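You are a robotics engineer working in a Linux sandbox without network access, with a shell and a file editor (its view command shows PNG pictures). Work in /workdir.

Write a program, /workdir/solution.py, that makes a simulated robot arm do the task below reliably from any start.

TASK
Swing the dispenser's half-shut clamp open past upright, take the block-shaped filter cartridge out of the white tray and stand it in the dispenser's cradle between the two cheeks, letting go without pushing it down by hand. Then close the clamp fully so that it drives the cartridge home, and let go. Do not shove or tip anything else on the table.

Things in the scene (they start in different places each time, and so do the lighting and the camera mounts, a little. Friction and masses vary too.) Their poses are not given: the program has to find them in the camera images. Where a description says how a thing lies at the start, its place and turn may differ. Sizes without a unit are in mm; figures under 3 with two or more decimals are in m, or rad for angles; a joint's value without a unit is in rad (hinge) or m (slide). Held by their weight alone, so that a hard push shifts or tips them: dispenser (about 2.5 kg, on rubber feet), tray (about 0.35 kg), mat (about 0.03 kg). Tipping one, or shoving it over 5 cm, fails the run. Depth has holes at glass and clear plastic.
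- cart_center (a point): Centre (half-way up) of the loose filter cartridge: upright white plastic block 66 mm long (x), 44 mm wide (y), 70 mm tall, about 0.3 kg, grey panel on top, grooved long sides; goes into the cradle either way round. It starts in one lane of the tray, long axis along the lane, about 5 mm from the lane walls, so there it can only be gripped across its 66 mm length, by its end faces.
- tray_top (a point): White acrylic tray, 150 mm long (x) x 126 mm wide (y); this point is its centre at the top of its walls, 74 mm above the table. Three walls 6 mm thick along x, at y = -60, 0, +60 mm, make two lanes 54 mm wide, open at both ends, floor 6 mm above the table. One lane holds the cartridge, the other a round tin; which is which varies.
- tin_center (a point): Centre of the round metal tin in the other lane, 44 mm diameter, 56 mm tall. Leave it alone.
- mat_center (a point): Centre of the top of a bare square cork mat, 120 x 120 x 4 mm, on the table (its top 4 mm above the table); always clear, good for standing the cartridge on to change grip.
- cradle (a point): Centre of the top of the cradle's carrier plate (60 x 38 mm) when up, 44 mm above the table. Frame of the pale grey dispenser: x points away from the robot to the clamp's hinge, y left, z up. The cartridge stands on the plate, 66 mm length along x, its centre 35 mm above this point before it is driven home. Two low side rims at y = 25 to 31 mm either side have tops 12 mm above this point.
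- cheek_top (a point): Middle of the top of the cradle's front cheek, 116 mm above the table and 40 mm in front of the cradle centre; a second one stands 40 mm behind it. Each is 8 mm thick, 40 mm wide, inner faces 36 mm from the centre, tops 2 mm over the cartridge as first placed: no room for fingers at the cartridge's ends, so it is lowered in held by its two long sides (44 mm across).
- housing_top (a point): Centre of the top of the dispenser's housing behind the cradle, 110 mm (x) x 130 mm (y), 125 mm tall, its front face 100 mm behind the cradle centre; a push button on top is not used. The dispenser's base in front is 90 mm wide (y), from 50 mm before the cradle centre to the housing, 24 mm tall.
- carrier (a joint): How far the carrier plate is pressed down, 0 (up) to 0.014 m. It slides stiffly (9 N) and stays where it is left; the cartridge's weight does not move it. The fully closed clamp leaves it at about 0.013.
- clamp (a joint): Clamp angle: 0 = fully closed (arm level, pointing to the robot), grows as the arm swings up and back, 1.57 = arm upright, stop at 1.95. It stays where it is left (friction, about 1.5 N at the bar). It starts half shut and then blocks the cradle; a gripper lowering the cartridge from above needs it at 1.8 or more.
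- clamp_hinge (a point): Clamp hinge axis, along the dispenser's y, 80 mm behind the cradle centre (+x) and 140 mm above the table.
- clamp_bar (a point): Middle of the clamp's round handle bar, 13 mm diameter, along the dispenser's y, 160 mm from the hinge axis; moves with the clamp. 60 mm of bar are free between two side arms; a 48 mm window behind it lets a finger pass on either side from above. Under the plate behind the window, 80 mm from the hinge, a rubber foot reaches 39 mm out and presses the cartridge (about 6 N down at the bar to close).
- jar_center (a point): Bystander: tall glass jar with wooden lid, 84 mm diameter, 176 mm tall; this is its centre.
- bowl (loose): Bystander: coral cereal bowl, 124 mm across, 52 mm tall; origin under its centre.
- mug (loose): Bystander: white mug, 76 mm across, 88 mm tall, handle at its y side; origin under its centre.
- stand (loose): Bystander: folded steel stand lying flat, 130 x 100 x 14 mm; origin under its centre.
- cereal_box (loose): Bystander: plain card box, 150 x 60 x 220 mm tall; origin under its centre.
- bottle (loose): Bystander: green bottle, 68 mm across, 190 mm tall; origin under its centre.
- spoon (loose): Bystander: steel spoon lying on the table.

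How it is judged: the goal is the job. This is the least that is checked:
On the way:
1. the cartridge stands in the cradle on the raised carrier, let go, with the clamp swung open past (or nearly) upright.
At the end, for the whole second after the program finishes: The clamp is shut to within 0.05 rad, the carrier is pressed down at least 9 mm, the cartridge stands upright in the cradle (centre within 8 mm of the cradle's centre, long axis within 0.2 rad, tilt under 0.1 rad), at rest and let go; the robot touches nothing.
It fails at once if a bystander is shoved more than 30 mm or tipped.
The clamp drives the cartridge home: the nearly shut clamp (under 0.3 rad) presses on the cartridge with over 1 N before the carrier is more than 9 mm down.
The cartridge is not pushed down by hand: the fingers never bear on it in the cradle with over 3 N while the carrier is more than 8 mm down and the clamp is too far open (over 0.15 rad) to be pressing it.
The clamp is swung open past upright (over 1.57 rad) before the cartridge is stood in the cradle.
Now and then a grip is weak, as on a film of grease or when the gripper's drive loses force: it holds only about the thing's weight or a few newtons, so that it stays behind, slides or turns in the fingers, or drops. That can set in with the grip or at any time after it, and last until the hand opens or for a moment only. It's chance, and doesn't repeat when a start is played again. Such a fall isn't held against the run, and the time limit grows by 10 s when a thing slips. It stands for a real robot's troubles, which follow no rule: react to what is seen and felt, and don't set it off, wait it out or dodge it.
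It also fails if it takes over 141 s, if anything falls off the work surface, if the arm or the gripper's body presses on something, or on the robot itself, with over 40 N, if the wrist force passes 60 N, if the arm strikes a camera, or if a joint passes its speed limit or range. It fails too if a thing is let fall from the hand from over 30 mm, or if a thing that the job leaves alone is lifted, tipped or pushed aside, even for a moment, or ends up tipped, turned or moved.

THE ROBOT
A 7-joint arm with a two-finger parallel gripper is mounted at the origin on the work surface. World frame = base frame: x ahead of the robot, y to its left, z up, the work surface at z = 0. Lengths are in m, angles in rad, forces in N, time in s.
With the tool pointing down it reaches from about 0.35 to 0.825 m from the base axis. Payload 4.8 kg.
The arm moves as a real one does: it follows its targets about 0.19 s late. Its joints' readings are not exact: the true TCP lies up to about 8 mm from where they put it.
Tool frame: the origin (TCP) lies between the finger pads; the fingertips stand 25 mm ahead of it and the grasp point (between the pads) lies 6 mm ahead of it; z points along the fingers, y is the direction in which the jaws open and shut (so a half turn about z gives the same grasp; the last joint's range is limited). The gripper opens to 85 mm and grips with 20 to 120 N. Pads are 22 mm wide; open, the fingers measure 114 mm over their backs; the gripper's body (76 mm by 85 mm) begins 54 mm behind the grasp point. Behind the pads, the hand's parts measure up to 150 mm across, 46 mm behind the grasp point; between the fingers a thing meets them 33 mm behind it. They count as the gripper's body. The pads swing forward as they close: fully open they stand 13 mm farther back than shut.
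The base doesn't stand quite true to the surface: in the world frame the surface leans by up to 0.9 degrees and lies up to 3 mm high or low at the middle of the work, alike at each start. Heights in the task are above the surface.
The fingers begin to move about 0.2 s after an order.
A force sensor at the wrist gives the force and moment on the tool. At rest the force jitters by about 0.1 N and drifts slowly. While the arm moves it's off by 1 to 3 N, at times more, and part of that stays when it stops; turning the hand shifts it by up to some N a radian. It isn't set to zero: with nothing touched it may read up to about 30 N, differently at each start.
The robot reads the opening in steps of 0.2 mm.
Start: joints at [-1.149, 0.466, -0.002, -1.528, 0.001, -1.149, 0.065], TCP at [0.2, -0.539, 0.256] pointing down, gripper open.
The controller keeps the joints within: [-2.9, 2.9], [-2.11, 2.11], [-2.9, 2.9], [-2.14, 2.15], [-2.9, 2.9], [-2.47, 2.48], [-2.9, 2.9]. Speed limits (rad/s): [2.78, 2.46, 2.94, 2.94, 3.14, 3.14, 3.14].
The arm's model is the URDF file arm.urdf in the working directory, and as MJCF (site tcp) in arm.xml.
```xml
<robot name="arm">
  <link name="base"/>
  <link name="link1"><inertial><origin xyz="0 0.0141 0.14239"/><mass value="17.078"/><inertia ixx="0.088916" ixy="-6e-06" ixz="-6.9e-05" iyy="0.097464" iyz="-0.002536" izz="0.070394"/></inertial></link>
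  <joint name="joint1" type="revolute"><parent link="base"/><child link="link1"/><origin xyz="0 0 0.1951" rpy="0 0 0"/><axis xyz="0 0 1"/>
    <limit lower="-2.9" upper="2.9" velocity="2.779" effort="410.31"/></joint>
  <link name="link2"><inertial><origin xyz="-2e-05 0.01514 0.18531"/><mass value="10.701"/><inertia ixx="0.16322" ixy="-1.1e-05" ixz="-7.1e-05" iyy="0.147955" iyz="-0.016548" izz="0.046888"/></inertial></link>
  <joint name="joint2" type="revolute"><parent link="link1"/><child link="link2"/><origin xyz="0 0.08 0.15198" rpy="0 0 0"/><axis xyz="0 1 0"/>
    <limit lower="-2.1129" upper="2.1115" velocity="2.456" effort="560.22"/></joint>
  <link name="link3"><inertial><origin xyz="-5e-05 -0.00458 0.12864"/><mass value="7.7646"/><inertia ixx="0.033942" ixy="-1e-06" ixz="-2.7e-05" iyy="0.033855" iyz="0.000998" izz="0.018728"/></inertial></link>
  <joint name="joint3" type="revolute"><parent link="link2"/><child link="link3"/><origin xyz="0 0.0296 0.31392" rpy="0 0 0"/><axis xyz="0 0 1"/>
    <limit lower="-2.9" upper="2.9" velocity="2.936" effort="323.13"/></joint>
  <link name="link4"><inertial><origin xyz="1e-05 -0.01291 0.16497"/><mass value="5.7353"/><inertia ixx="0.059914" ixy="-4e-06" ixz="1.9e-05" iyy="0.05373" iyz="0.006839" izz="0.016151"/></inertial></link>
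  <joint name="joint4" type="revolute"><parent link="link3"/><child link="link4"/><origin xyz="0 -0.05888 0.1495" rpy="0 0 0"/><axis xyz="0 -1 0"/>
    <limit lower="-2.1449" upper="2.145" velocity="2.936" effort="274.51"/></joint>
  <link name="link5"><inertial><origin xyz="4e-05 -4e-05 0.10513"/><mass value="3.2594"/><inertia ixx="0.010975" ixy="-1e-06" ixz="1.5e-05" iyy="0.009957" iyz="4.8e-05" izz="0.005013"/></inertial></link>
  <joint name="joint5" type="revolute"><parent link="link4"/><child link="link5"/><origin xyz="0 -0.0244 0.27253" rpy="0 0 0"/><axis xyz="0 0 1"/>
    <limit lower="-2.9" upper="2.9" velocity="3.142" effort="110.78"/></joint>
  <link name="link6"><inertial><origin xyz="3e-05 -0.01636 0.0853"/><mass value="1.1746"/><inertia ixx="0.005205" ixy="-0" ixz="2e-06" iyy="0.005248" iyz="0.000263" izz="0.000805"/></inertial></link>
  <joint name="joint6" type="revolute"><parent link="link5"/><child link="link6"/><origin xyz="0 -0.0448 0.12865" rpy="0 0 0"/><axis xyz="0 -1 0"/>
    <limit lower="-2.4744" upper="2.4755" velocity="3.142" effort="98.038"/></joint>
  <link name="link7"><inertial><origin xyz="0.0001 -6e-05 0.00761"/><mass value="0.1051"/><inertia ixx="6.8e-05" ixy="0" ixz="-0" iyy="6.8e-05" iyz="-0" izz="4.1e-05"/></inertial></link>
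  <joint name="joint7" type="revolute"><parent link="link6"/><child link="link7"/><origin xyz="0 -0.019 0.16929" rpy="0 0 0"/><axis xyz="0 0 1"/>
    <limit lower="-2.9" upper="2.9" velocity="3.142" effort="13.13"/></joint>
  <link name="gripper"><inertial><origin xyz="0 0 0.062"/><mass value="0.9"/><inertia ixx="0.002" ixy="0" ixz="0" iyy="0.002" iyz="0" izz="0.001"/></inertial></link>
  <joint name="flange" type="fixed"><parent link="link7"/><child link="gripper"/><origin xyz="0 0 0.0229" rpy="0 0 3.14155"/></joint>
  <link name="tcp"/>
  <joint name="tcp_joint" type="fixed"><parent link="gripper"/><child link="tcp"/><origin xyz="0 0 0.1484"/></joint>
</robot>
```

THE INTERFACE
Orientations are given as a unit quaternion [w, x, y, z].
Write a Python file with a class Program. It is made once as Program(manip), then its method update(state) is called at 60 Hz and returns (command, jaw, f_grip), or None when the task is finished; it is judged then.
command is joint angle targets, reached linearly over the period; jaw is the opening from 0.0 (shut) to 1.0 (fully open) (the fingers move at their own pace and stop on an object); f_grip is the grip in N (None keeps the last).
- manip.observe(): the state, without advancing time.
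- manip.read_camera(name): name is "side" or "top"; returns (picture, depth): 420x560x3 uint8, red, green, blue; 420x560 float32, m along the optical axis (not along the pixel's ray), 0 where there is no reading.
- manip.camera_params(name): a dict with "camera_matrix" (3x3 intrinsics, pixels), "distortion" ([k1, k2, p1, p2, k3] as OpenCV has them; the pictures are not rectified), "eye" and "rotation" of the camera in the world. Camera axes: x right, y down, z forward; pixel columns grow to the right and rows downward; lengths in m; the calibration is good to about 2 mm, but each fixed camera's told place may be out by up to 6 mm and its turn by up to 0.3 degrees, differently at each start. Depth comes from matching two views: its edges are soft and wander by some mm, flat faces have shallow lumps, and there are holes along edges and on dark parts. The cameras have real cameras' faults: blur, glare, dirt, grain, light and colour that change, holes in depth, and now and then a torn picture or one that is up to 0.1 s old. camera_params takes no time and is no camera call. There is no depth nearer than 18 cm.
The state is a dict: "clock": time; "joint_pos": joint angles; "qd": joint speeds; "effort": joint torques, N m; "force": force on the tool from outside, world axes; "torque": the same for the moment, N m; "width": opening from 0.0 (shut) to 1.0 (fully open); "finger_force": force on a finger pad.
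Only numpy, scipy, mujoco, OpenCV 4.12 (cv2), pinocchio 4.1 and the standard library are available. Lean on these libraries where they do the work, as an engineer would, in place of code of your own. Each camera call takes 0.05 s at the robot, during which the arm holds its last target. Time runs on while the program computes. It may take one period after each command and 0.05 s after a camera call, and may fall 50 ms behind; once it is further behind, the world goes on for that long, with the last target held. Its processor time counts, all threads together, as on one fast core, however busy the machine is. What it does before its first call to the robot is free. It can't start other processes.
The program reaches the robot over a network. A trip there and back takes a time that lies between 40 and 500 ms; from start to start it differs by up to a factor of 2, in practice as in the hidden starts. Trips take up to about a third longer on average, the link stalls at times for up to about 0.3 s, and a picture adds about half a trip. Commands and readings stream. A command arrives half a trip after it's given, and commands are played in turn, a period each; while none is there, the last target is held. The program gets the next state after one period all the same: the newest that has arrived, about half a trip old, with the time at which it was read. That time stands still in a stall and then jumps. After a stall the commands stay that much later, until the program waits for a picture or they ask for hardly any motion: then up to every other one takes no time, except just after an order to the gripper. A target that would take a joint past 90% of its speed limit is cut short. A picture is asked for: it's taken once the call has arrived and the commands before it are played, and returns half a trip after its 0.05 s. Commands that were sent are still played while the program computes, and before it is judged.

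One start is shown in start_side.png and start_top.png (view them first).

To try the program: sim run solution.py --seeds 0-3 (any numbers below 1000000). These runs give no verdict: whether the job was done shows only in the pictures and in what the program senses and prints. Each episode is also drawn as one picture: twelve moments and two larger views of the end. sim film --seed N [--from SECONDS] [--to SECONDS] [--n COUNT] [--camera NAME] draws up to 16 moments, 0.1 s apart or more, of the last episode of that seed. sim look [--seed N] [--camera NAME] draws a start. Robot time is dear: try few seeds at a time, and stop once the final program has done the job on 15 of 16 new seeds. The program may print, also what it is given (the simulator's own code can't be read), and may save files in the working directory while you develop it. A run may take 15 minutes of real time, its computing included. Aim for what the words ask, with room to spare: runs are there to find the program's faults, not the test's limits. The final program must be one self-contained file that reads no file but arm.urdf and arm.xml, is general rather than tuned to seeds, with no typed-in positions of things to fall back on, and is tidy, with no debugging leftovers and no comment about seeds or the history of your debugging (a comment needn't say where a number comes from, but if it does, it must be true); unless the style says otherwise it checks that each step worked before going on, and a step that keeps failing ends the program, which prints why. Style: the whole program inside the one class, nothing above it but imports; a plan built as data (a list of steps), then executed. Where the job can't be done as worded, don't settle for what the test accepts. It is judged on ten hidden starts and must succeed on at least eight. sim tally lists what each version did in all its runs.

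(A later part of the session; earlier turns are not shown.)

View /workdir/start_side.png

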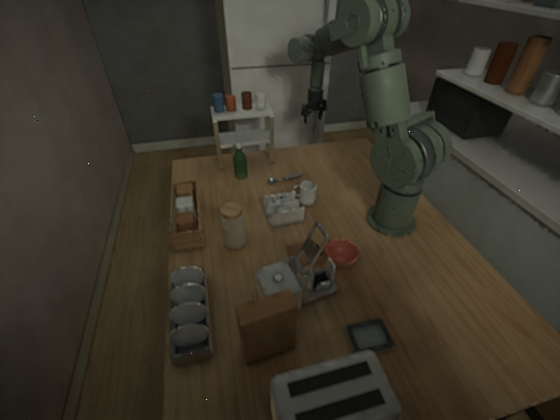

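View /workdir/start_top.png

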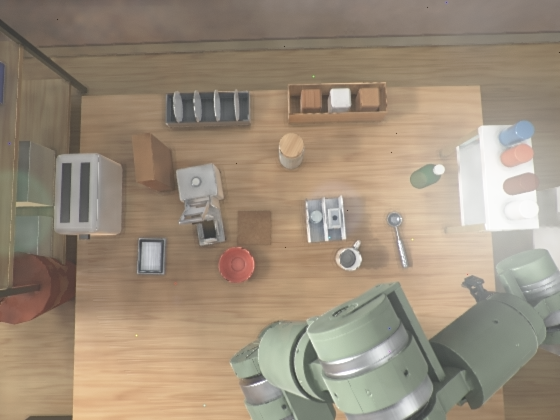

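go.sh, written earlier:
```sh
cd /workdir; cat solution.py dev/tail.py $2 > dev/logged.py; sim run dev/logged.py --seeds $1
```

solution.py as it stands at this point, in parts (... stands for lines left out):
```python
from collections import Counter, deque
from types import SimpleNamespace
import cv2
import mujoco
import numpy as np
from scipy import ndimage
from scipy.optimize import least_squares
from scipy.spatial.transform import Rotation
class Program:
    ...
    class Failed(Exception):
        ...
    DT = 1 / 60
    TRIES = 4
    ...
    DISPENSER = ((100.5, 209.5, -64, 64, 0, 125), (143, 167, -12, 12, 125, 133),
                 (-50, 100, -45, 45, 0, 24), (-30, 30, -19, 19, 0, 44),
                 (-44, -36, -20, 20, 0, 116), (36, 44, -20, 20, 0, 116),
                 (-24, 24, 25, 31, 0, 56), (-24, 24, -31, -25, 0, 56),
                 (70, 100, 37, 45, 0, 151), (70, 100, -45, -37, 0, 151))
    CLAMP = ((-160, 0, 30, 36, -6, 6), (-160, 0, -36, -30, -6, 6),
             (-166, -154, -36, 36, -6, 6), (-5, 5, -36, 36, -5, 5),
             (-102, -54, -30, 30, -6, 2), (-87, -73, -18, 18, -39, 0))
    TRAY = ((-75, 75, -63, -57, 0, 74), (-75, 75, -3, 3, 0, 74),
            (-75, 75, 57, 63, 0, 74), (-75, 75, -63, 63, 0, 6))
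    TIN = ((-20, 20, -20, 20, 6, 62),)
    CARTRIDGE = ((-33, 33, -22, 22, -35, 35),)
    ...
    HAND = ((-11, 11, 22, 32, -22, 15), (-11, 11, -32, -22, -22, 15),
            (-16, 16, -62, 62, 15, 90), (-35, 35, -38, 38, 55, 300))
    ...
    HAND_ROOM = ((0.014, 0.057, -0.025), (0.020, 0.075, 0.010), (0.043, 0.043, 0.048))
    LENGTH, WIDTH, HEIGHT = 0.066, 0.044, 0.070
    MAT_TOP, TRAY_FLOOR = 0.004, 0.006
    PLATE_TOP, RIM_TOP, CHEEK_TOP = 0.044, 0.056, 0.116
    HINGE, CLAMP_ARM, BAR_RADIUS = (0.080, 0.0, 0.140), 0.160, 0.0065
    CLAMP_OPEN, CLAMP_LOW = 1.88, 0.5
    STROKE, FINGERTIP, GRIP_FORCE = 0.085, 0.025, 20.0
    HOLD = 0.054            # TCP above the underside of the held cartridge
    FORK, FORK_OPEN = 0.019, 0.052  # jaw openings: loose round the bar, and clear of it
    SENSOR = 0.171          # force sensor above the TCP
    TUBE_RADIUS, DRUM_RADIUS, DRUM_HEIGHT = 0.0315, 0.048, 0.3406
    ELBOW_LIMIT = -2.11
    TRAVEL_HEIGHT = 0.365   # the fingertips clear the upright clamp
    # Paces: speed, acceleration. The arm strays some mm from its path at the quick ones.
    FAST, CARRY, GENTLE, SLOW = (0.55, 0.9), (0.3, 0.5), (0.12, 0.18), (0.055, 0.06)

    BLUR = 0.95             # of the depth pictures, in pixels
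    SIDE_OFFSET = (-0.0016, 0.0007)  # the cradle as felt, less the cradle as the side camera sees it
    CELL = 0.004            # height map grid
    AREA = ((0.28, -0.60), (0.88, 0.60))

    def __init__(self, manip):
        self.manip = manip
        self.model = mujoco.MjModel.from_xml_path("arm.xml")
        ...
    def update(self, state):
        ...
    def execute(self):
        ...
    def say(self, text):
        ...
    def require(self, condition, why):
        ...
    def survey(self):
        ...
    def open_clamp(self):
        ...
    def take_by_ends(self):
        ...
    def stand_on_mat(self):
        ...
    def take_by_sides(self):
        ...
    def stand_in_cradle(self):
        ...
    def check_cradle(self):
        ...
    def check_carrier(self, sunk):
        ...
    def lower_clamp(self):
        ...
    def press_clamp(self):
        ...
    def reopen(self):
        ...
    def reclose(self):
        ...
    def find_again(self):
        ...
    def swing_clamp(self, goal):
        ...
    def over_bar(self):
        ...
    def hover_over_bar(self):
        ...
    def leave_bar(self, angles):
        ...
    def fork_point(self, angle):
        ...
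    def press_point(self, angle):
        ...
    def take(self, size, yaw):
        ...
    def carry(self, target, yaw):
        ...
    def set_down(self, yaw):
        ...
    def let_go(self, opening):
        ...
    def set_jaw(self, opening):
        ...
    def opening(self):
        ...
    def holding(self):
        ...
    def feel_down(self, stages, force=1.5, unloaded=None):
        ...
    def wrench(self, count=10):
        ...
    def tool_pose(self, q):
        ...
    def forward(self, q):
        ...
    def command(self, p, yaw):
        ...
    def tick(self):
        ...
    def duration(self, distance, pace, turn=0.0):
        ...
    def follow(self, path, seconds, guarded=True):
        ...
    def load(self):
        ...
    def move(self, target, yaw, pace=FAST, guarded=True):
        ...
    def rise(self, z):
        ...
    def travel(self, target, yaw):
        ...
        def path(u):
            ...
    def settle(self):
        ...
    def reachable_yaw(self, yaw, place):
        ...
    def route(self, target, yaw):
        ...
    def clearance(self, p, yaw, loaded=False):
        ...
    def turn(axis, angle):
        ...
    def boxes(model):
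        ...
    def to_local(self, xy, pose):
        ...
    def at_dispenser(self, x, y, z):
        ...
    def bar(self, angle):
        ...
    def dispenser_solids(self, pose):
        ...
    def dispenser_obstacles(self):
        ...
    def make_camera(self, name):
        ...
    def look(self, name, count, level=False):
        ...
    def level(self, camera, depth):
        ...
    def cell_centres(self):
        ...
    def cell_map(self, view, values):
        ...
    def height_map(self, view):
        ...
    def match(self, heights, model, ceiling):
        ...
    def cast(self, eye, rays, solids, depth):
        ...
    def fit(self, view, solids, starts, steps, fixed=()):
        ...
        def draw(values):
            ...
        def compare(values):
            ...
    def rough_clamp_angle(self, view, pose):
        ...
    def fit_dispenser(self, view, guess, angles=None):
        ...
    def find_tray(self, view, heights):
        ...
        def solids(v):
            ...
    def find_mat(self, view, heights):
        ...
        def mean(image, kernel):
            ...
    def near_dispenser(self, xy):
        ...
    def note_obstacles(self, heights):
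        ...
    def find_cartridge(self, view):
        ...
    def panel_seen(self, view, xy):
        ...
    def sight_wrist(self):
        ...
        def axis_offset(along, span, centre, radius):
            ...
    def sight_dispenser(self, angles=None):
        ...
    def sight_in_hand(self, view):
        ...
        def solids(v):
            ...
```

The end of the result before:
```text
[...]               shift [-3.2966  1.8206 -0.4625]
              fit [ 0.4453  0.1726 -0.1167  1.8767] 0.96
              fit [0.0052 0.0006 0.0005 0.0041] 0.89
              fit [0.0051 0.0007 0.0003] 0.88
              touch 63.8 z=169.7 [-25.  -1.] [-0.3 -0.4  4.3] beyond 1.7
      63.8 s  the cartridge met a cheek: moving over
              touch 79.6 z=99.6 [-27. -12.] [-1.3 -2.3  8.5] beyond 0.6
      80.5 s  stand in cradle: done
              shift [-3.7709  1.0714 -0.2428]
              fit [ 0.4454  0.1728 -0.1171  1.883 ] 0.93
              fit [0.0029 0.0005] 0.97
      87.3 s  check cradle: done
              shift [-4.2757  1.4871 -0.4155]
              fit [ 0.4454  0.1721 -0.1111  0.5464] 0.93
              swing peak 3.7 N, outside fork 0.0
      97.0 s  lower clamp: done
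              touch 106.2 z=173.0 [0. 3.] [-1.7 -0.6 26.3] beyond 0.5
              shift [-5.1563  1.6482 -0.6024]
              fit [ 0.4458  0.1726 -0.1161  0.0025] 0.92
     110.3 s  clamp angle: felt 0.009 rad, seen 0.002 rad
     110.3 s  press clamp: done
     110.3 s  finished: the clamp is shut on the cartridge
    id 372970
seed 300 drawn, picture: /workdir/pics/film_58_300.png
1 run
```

```bash
cd /workdir && python - <<'E'
s=open('solution.py').read()
a="SIDE_OFFSET = (-0.0016, 0.0007)  # the cradle as felt, less the cradle as the side camera sees it"
assert a in s
open('solution.py','w').write(s.replace(a,"SIDE_OFFSET = (-0.0009, 0.0007)  # allows for the side camera's bias in placing the cradle"))
E
cat > dev/drop3.py <<'E'

Logged=Program
class Program(Logged):
    def tick(s):
        if not hasattr(s,'done'): s.done=set()
        if s.held==s.LENGTH and 'a' not in s.done and s.p[2]>.066: s.done.add('a'); s.jaw=.074; s.n=0; print('   true',s.p,s.yaw)
        if hasattr(s,'n'):
            s.n+=1
            if s.n==60 and s.held: s.jaw=0.
        yield from Logged.tick(s)
E
bash dev/go.sh 304,305 dev/drop3.py | grep -v shift
```

```text
seed 304: ran (129.21 s, 1.29 s of it while the program computed)
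  peaks (forces smoothed over 0.04 s; joint_speed as a share of its limit): {'wrist_N': 30.14, 'joint_speed': 0.58}
  printed:
              fit [ 0.428  -0.3019  0.0605  1.2444] 0.96
              fit [ 0.4241 -0.3105  0.0641  1.2721] 0.93
              fit [ 0.4145  0.2723 -0.3232 -0.0014 -0.0303 -0.0156] 0.96
       0.0 s  survey: done
              fit [ 0.4238 -0.311   0.0606  1.8793] 0.96
              swing peak 3.8 N, outside fork 0.0
      15.5 s  open clamp: done
      24.2 s  take by the ends: done
       true [0.4035 0.244  0.0664] 1.24757675393814
      26.4 s  stand on mat: the cartridge slipped out of the fingers
              fit [ 0.4014  0.2406  0.0408 -0.3134] 0.99
      46.4 s  take by the ends: done
              touch 67.7 z=58.1 [-19.  10.] [-2.7 -3.8 21.9] beyond 0.2
      68.3 s  stand on mat: done
      73.4 s  take by the sides: done
              fit [ 0.424  -0.3114  0.0655  1.9146] 0.93
              fit [ 0.0116 -0.0001  0.0014  0.1072] 0.9
              fit [ 0.0114 -0.0002  0.0013] 0.9
              touch 82.6 z=173.6 [-27.   3.] [-1.4  3.3 19. ] beyond 0.6
      82.6 s  the cartridge met a cheek: moving over
              touch 97.5 z=101.8 [-17.  14.] [-1.9  3.   9.1] beyond 0.4
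      98.3 s  stand in cradle: done
              fit [ 0.4245 -0.3109  0.0633  1.899 ] 0.94
              fit [-0.0019 -0.0011] 0.99
     104.9 s  check cradle: done
              fit [ 0.4245 -0.3127  0.0811  0.5735] 0.92
              swing peak 4.0 N, outside fork 0.0
     114.1 s  lower clamp: done
              touch 123.9 z=171.7 [ 5. -6.] [-4.2  4.6 21.3] beyond 0.3
              fit [ 0.4244 -0.3107  0.0612 -0.0172] 0.94
     127.5 s  clamp angle: felt 0.001 rad, seen -0.031 rad
     127.5 s  press clamp: done
     127.5 s  finished: the clamp is shut on the cartridge
    id 344894
seed 305: ran (139.31 s, 1.27 s of it while the program computed)
  peaks (forces smoothed over 0.04 s; joint_speed as a share of its limit): {'wrist_N': 27.82, 'joint_speed': 0.58}
  printed:
              fit [0.4764 0.1981 0.0131 0.7869] 0.93
              fit [0.4718 0.1849 0.028  0.7798] 0.92
              fit [ 0.5733 -0.3274 -0.1047  0.0099  0.029   0.0008] 0.93
       0.0 s  survey: done
              fit [0.472  0.1849 0.0269 1.8825] 0.95
              swing peak 4.2 N, outside fork 0.0
      21.0 s  open clamp: done
      29.9 s  take by the ends: done
       true [ 0.5862 -0.2995  0.0664] -1.6755278416314332
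      32.3 s  stand on mat: the cartridge slipped out of the fingers
              fit [ 0.5876 -0.2985  0.039  -0.0321] 0.96
      50.2 s  take by the ends: done
              touch 73.8 z=57.2 [ -1. -12.] [-5.4  1.5 26.2] beyond 0.2
      74.5 s  stand on mat: done
      79.9 s  take by the sides: done
              fit [0.4718 0.1852 0.0254 1.8793] 0.96
              fit [ 0.0006  0.0019  0.0008 -0.0074] 0.85
              fit [0.0007 0.002  0.0011] 0.86
              touch 96.0 z=110.4 [-17.  26.] [-2.3  0.8 11.7] beyond 1.7
      96.0 s  the cartridge met a rim: moving over
              touch 105.4 z=98.7 [-46. -12.] [11.1  0.9  9.7] beyond 1.2
     106.3 s  stand in cradle: done
              fit [0.4732 0.185  0.0278 1.8752] 0.92
              fit [-0.0034 -0.0035] 0.96
     113.4 s  check cradle: done
              fit [0.4733 0.1849 0.0279 0.5423] 0.91
              swing peak 3.7 N, outside fork 0.0
     123.5 s  lower clamp: done
              touch 133.7 z=171.2 [6. 5.] [-5.8 -3.4 27. ] beyond 0.6
              fit [ 0.4731  0.185   0.027  -0.0023] 0.92
     137.6 s  clamp angle: felt -0.002 rad, seen 0.001 rad
     137.6 s  press clamp: done
     137.6 s  finished: the clamp is shut on the cartridge
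    id 376362
seed 304 drawn, picture: /workdir/pics/film_60_304.png
seed 305 drawn, picture: /workdir/pics/film_60_305.png
2 run
```

```bash
cd /workdir && sim run solution.py --seeds 400-403 | grep -v ": done"; sim tally | tail -1
```

```text
seed 400: ran (103.92 s, 0.91 s of it while the program computed)
  peaks (forces smoothed over 0.04 s; joint_speed as a share of its limit): {'wrist_N': 23.8, 'joint_speed': 0.58}
  printed:
      36.9 s  stand on mat: the cartridge had slid 24 mm in the fingers
     102.3 s  clamp angle: felt 0.003 rad, seen -0.000 rad
     102.3 s  finished: the clamp is shut on the cartridge
seed 401: ran (106.07 s, 0.93 s of it while the program computed)
  peaks (forces smoothed over 0.04 s; joint_speed as a share of its limit): {'wrist_N': 27.63, 'joint_speed': 0.58}
  printed:
     104.4 s  clamp angle: felt 0.004 rad, seen -0.015 rad
     104.4 s  finished: the clamp is shut on the cartridge
seed 402: ran (101.95 s, 0.88 s of it while the program computed)
  peaks (forces smoothed over 0.04 s; joint_speed as a share of its limit): {'wrist_N': 23.82, 'joint_speed': 0.58}
  printed:
     100.4 s  clamp angle: felt -0.008 rad, seen 0.000 rad
     100.4 s  finished: the clamp is shut on the cartridge
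seed 403: ran (103.23 s, 0.95 s of it while the program computed)
  peaks (forces smoothed over 0.04 s; joint_speed as a share of its limit): {'wrist_N': 26.26, 'joint_speed': 0.58}
  printed:
     101.6 s  clamp angle: felt 0.006 rad, seen 0.017 rad
     101.6 s  finished: the clamp is shut on the cartridge
seed 400 drawn, picture: /workdir/pics/film_64_400.png
seed 401 drawn, picture: /workdir/pics/film_64_401.png
seed 402 drawn, picture: /workdir/pics/film_64_402.png
seed 403 drawn, picture: /workdir/pics/film_64_403.png
4 run
version 24, solution.py as it stands: 4 runs, on seeds 400-403; peak wrist force 28 N, highest fall 0 mm, largest shift of a thing to be left alone 0 mm
```

```bash
cd /workdir && sim run solution.py --seeds 404-409 | grep -v ": done\|drawn"; sim tally | tail -1
```

```text
seed 404: ran (102.37 s, 0.94 s of it while the program computed)
  peaks (forces smoothed over 0.04 s; joint_speed as a share of its limit): {'wrist_N': 26.83, 'joint_speed': 0.57}
  printed:
     100.8 s  clamp angle: felt 0.001 rad, seen 0.006 rad
     100.8 s  finished: the clamp is shut on the cartridge
seed 405: ran (103.07 s, 0.96 s of it while the program computed)
  peaks (forces smoothed over 0.04 s; joint_speed as a share of its limit): {'wrist_N': 28.85, 'joint_speed': 0.57}
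  printed:
     101.5 s  clamp angle: felt -0.014 rad, seen -0.009 rad
     101.5 s  finished: the clamp is shut on the cartridge
seed 406: ran (102.92 s, 0.95 s of it while the program computed)
  peaks (forces smoothed over 0.04 s; joint_speed as a share of its limit): {'wrist_N': 24.27, 'joint_speed': 0.57}
  printed:
     101.3 s  clamp angle: felt -0.025 rad, seen -0.007 rad
     101.3 s  finished: the clamp is shut on the cartridge
seed 407: ran (105.71 s, 0.89 s of it while the program computed)
  peaks (forces smoothed over 0.04 s; joint_speed as a share of its limit): {'wrist_N': 34.09, 'joint_speed': 0.57}
  printed:
     104.0 s  clamp angle: felt 0.004 rad, seen -0.023 rad
     104.0 s  finished: the clamp is shut on the cartridge
seed 408: ran (117.54 s, 0.86 s of it while the program computed)
  peaks (forces smoothed over 0.04 s; joint_speed as a share of its limit): {'wrist_N': 25.86, 'joint_speed': 0.57}
  printed:
      64.2 s  the cartridge met a cheek: moving over
      70.9 s  the cartridge met a cheek: moving over
     115.9 s  clamp angle: felt -0.007 rad, seen 0.006 rad
     115.9 s  finished: the clamp is shut on the cartridge
seed 409: ran (107.77 s, 0.88 s of it while the program computed)
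  peaks (forces smoothed over 0.04 s; joint_speed as a share of its limit): {'wrist_N': 22.54, 'joint_speed': 0.57}
  printed:
      40.8 s  stand on mat: the cartridge had slid 14 mm in the fingers
     106.2 s  clamp angle: felt 0.006 rad, seen 0.020 rad
     106.2 s  finished: the clamp is shut on the cartridge
6 run
version 24, solution.py as it stands: 10 runs, on seeds 400-409; peak wrist force 34 N, highest fall 0 mm, largest shift of a thing to be left alone 0 mm
```

```bash
cd /workdir && sim run solution.py --seeds 410-415 | grep -v ": done\|drawn"; sim tally | tail -1; python - <<'E'
import cv2,glob,numpy as np
T=[]
for s in range(400,416):
    im=cv2.imread(sorted(glob.glob(f'/workdir/pics/film_*_{s}.png'))[-1])[675:,600:]
    c=cv2.resize(im[150:400,170:450],None,fx=1.7,fy=1.7,interpolation=cv2.INTER_CUBIC); cv2.putText(c,str(s),(5,22),0,.8,(0,255,255),2); T.append(c)
cv2.imwrite('/workdir/dev/pics/ends.png',np.vstack([np.hstack(T[k:k+4]) for k in range(0,16,4)]))
E
```

View /workdir/dev/pics/ends.png

```text
seed 410: ran (29.17 s, 0.87 s of it while the program computed)
  peaks (forces smoothed over 0.04 s; joint_speed as a share of its limit): {'wrist_N': 33.8, 'joint_speed': 0.39}
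  printed:
      10.4 s  open clamp: the hand met something with 29 N
      16.1 s  open clamp: the hand met something with 30 N
      21.8 s  open clamp: the hand met something with 30 N
      27.6 s  open clamp: the hand met something with 29 N
      27.6 s  giving up: 'open clamp' failed 4 times
seed 411: ran (109.14 s, 0.9 s of it while the program computed)
  peaks (forces smoothed over 0.04 s; joint_speed as a share of its limit): {'wrist_N': 23.99, 'joint_speed': 0.58}
  printed:
      68.3 s  the cartridge met a rim: moving over
     107.5 s  clamp angle: felt 0.001 rad, seen 0.008 rad
     107.5 s  finished: the clamp is shut on the cartridge
seed 412: ran (130.4 s, 0.86 s of it while the program computed)
  peaks (forces smoothed over 0.04 s; joint_speed as a share of its limit): {'wrist_N': 36.12, 'joint_speed': 0.57}
  printed:
      57.0 s  stand in cradle: the cartridge slipped out of the fingers
     128.7 s  clamp angle: felt -0.006 rad, seen 0.003 rad
     128.7 s  finished: the clamp is shut on the cartridge
seed 413: ran (100.12 s, 0.95 s of it while the program computed)
  peaks (forces smoothed over 0.04 s; joint_speed as a share of its limit): {'wrist_N': 25.99, 'joint_speed': 0.57}
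  printed:
      98.5 s  clamp angle: felt -0.010 rad, seen -0.007 rad
      98.5 s  finished: the clamp is shut on the cartridge
seed 414: ran (105.15 s, 0.9 s of it while the program computed)
  peaks (forces smoothed over 0.04 s; joint_speed as a share of its limit): {'wrist_N': 27.96, 'joint_speed': 0.57}
  printed:
     103.5 s  clamp angle: felt -0.006 rad, seen -0.011 rad
     103.5 s  finished: the clamp is shut on the cartridge
seed 415: ran (107.82 s, 0.91 s of it while the program computed)
  peaks (forces smoothed over 0.04 s; joint_speed as a share of its limit): {'wrist_N': 34.08, 'joint_speed': 0.57}
  printed:
     106.1 s  clamp angle: felt 0.010 rad, seen 0.020 rad
     106.1 s  finished: the clamp is shut on the cartridge
6 run
version 24, solution.py as it stands: 16 runs, on seeds 400-415; peak wrist force 36 N, highest fall 0 mm, largest shift of a thing to be left alone 0 mm
```

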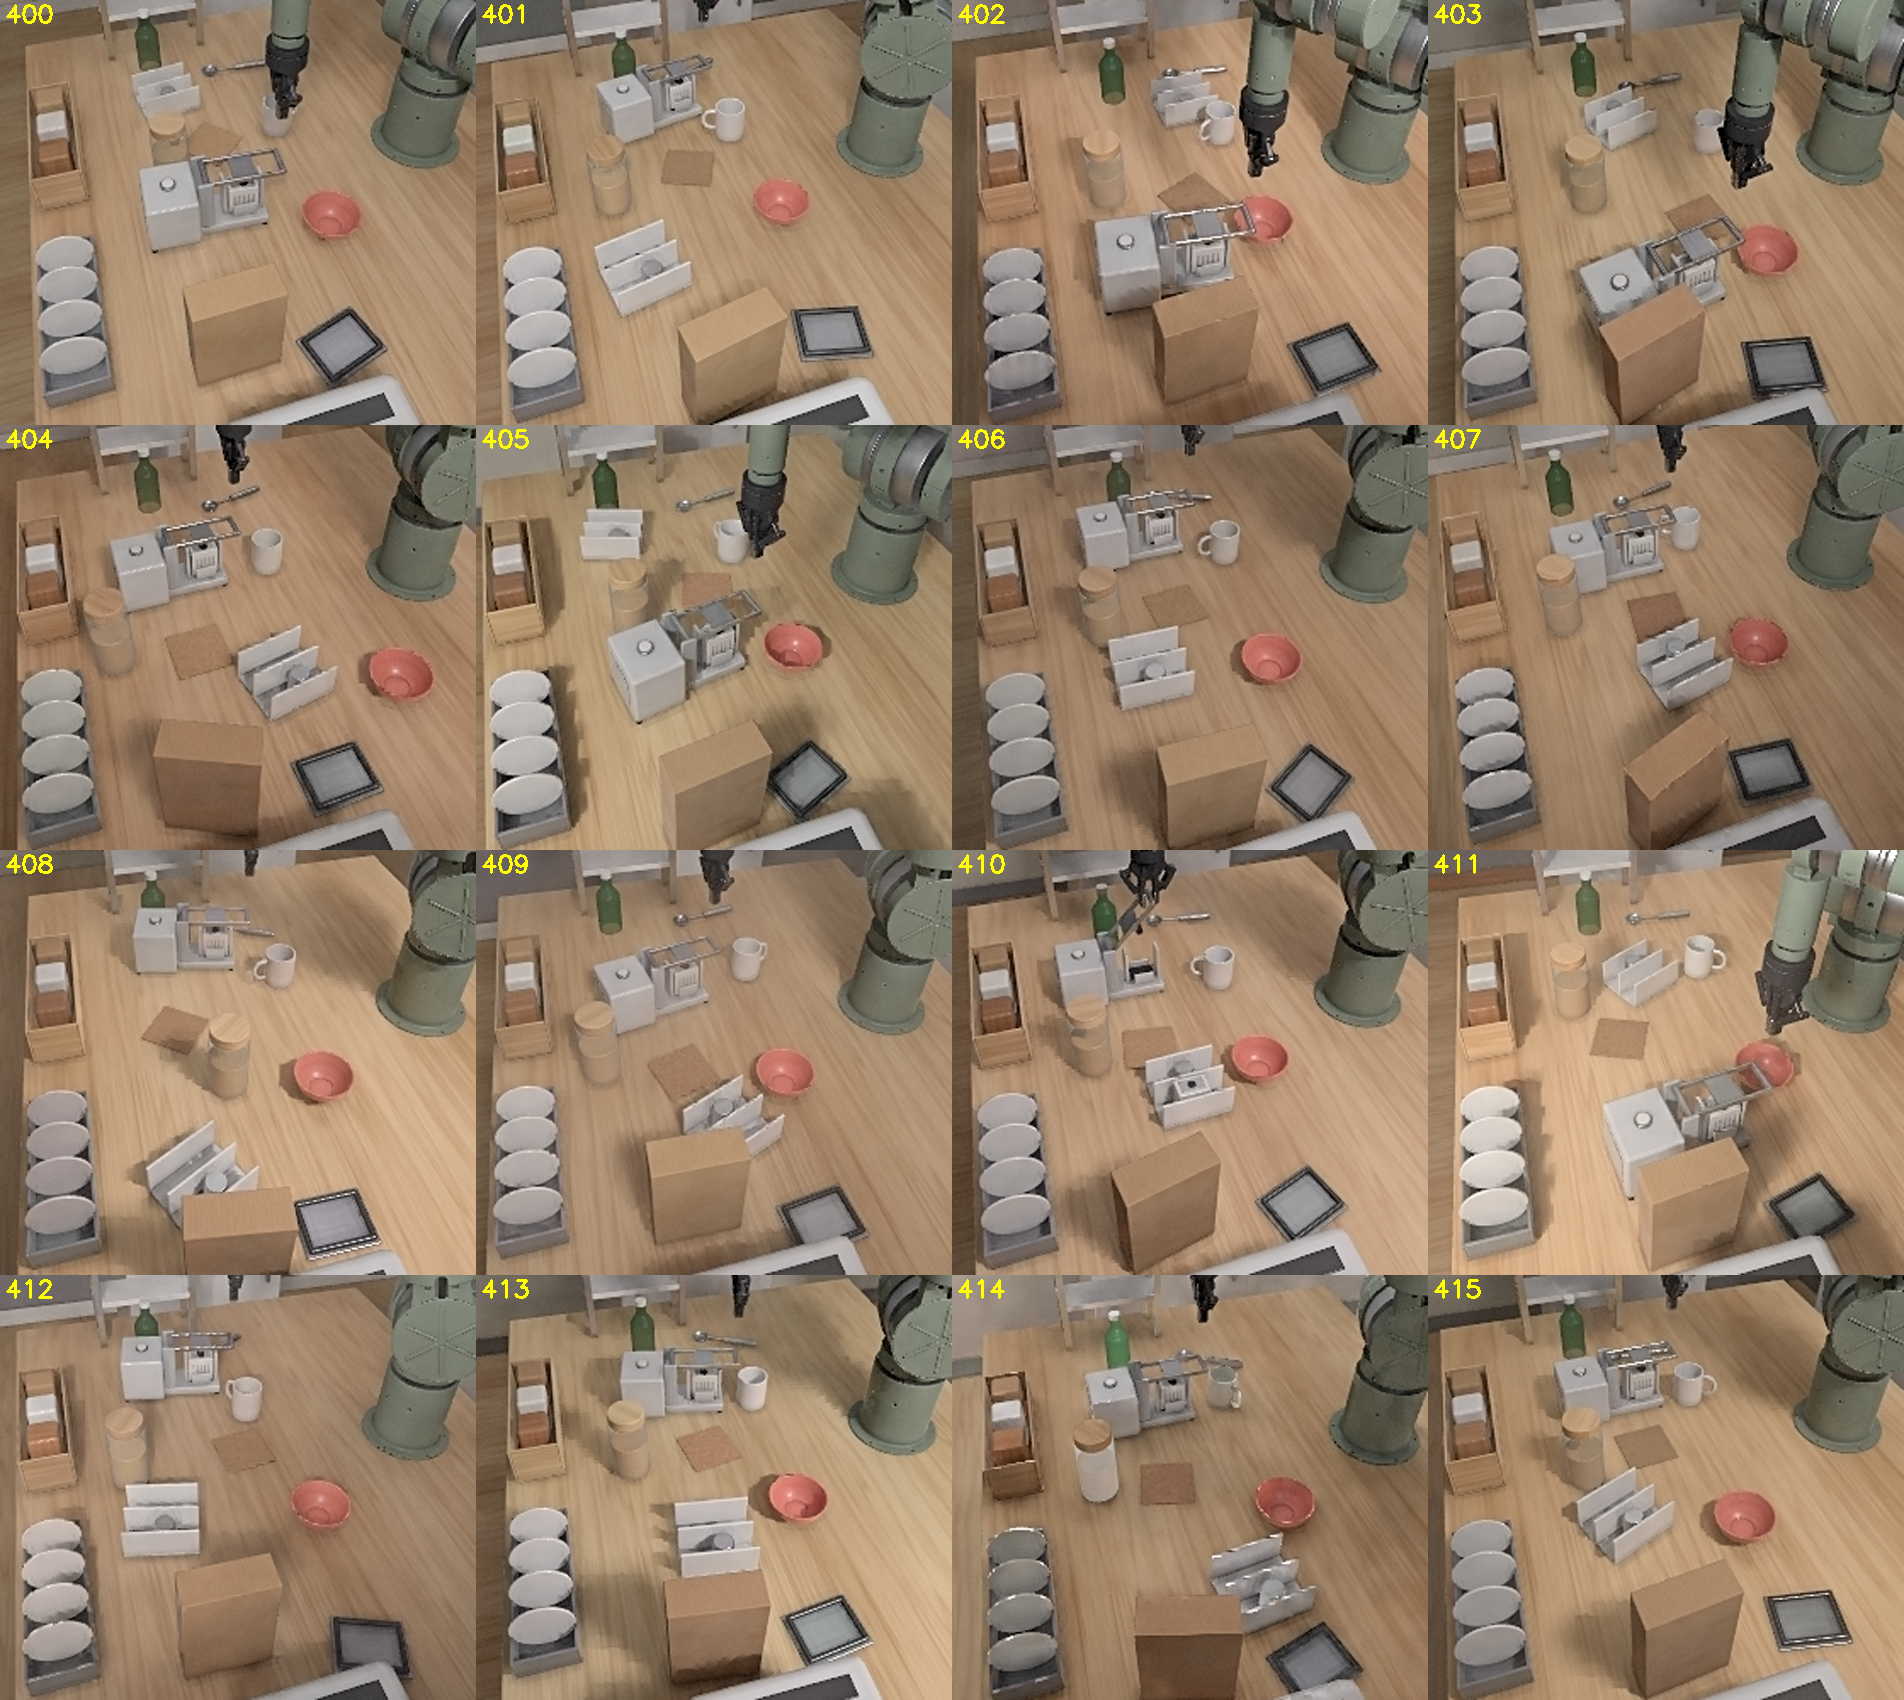

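```bash
cd /workdir && sim film --seed 410 --from 8.8 --to 10.6 --n 4; python - <<'E'
import cv2,glob,os,numpy as np
f=max(glob.glob('/workdir/pics/part_*_410.png'),key=os.path.getmtime); im=cv2.imread(f); print(im.shape)
h,w=im.shape[0]//2,im.shape[1]//2
T=[cv2.resize(im[r*h+90:r*h+260,c*w+230:c*w+350],None,fx=4,fy=4,interpolation=cv2.INTER_CUBIC) for r in(0,1) for c in(0,1)]
cv2.imwrite('/workdir/dev/pics/wr.png',np.hstack(T))
E
```

View /workdir/dev/pics/wr.png

```text
picture: /workdir/pics/part_9_410.png
(900, 1200, 3)
```

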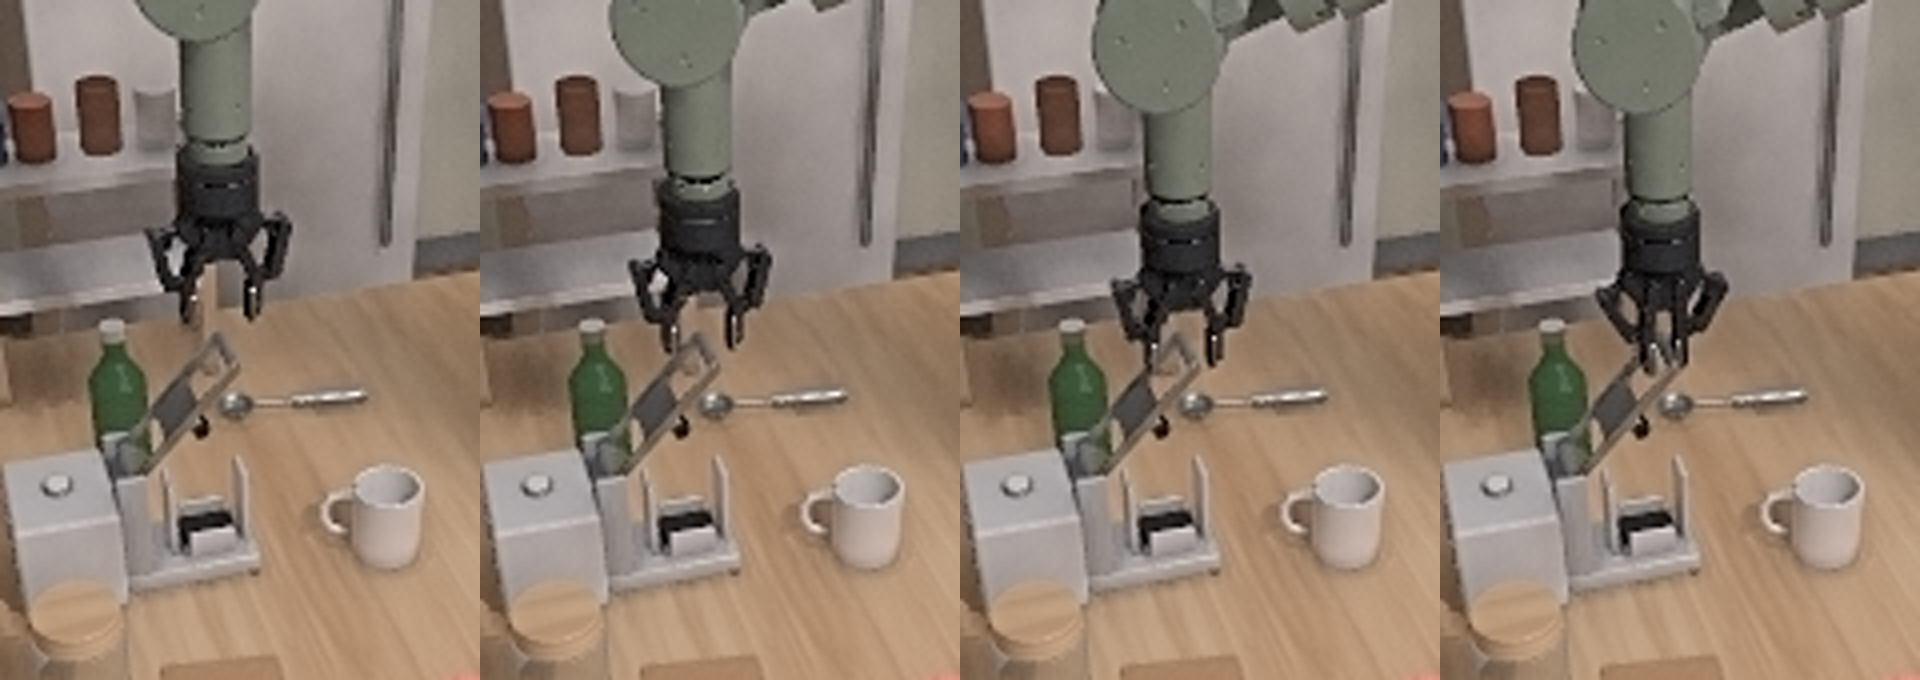

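```bash
cd /workdir && sim film --seed 410 --from 10.3 --to 11.5 --n 4; python - <<'E'
import cv2,glob,os,numpy as np
f=max(glob.glob('/workdir/pics/part_*_410.png'),key=os.path.getmtime); im=cv2.imread(f)
h,w=im.shape[0]//2,im.shape[1]//2
T=[cv2.resize(im[r*h+130:r*h+250,c*w+235:c*w+315],None,fx=6,fy=6,interpolation=cv2.INTER_CUBIC) for r in(0,1) for c in(0,1)]
cv2.imwrite('/workdir/dev/pics/wr.png',np.hstack(T))
E
sim tally | tail -1; grep -n -i "seed\|debug\|pickle\|open(" solution.py; head -12 solution.py
```

View /workdir/dev/pics/wr.png

```text
picture: /workdir/pics/part_10_410.png
version 24, solution.py as it stands: 16 runs, on seeds 400-415; peak wrist force 36 N, highest fall 0 mm, largest shift of a thing to be left alone 0 mm
279:    def reopen(self):
from collections import Counter, deque
from types import SimpleNamespace

import cv2
import mujoco
import numpy as np
from scipy import ndimage
from scipy.optimize import least_squares
from scipy.spatial.transform import Rotation


class Program:
```

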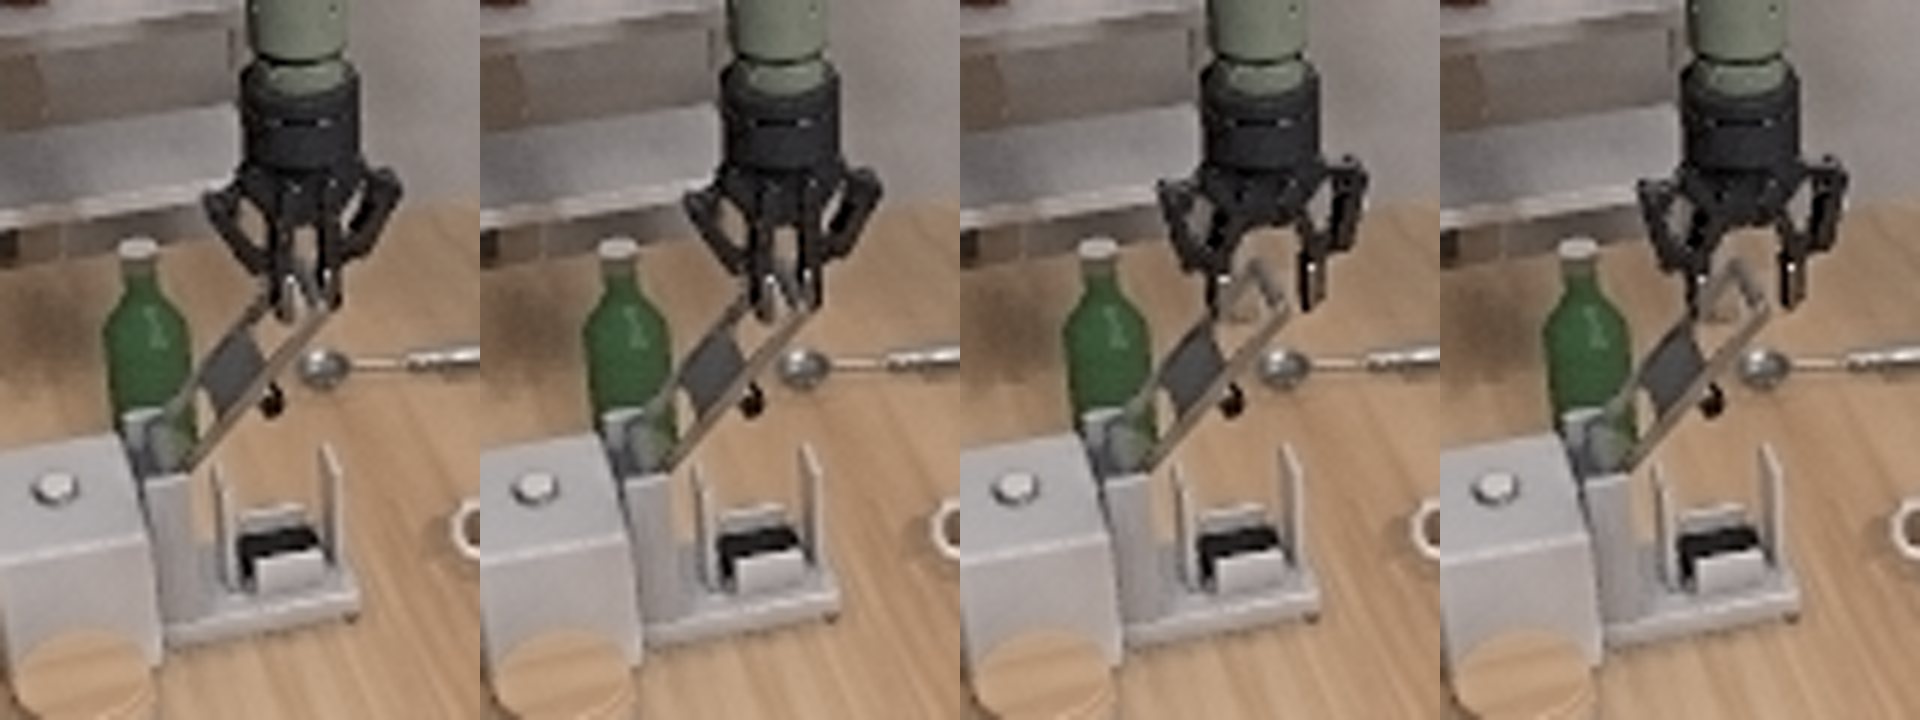

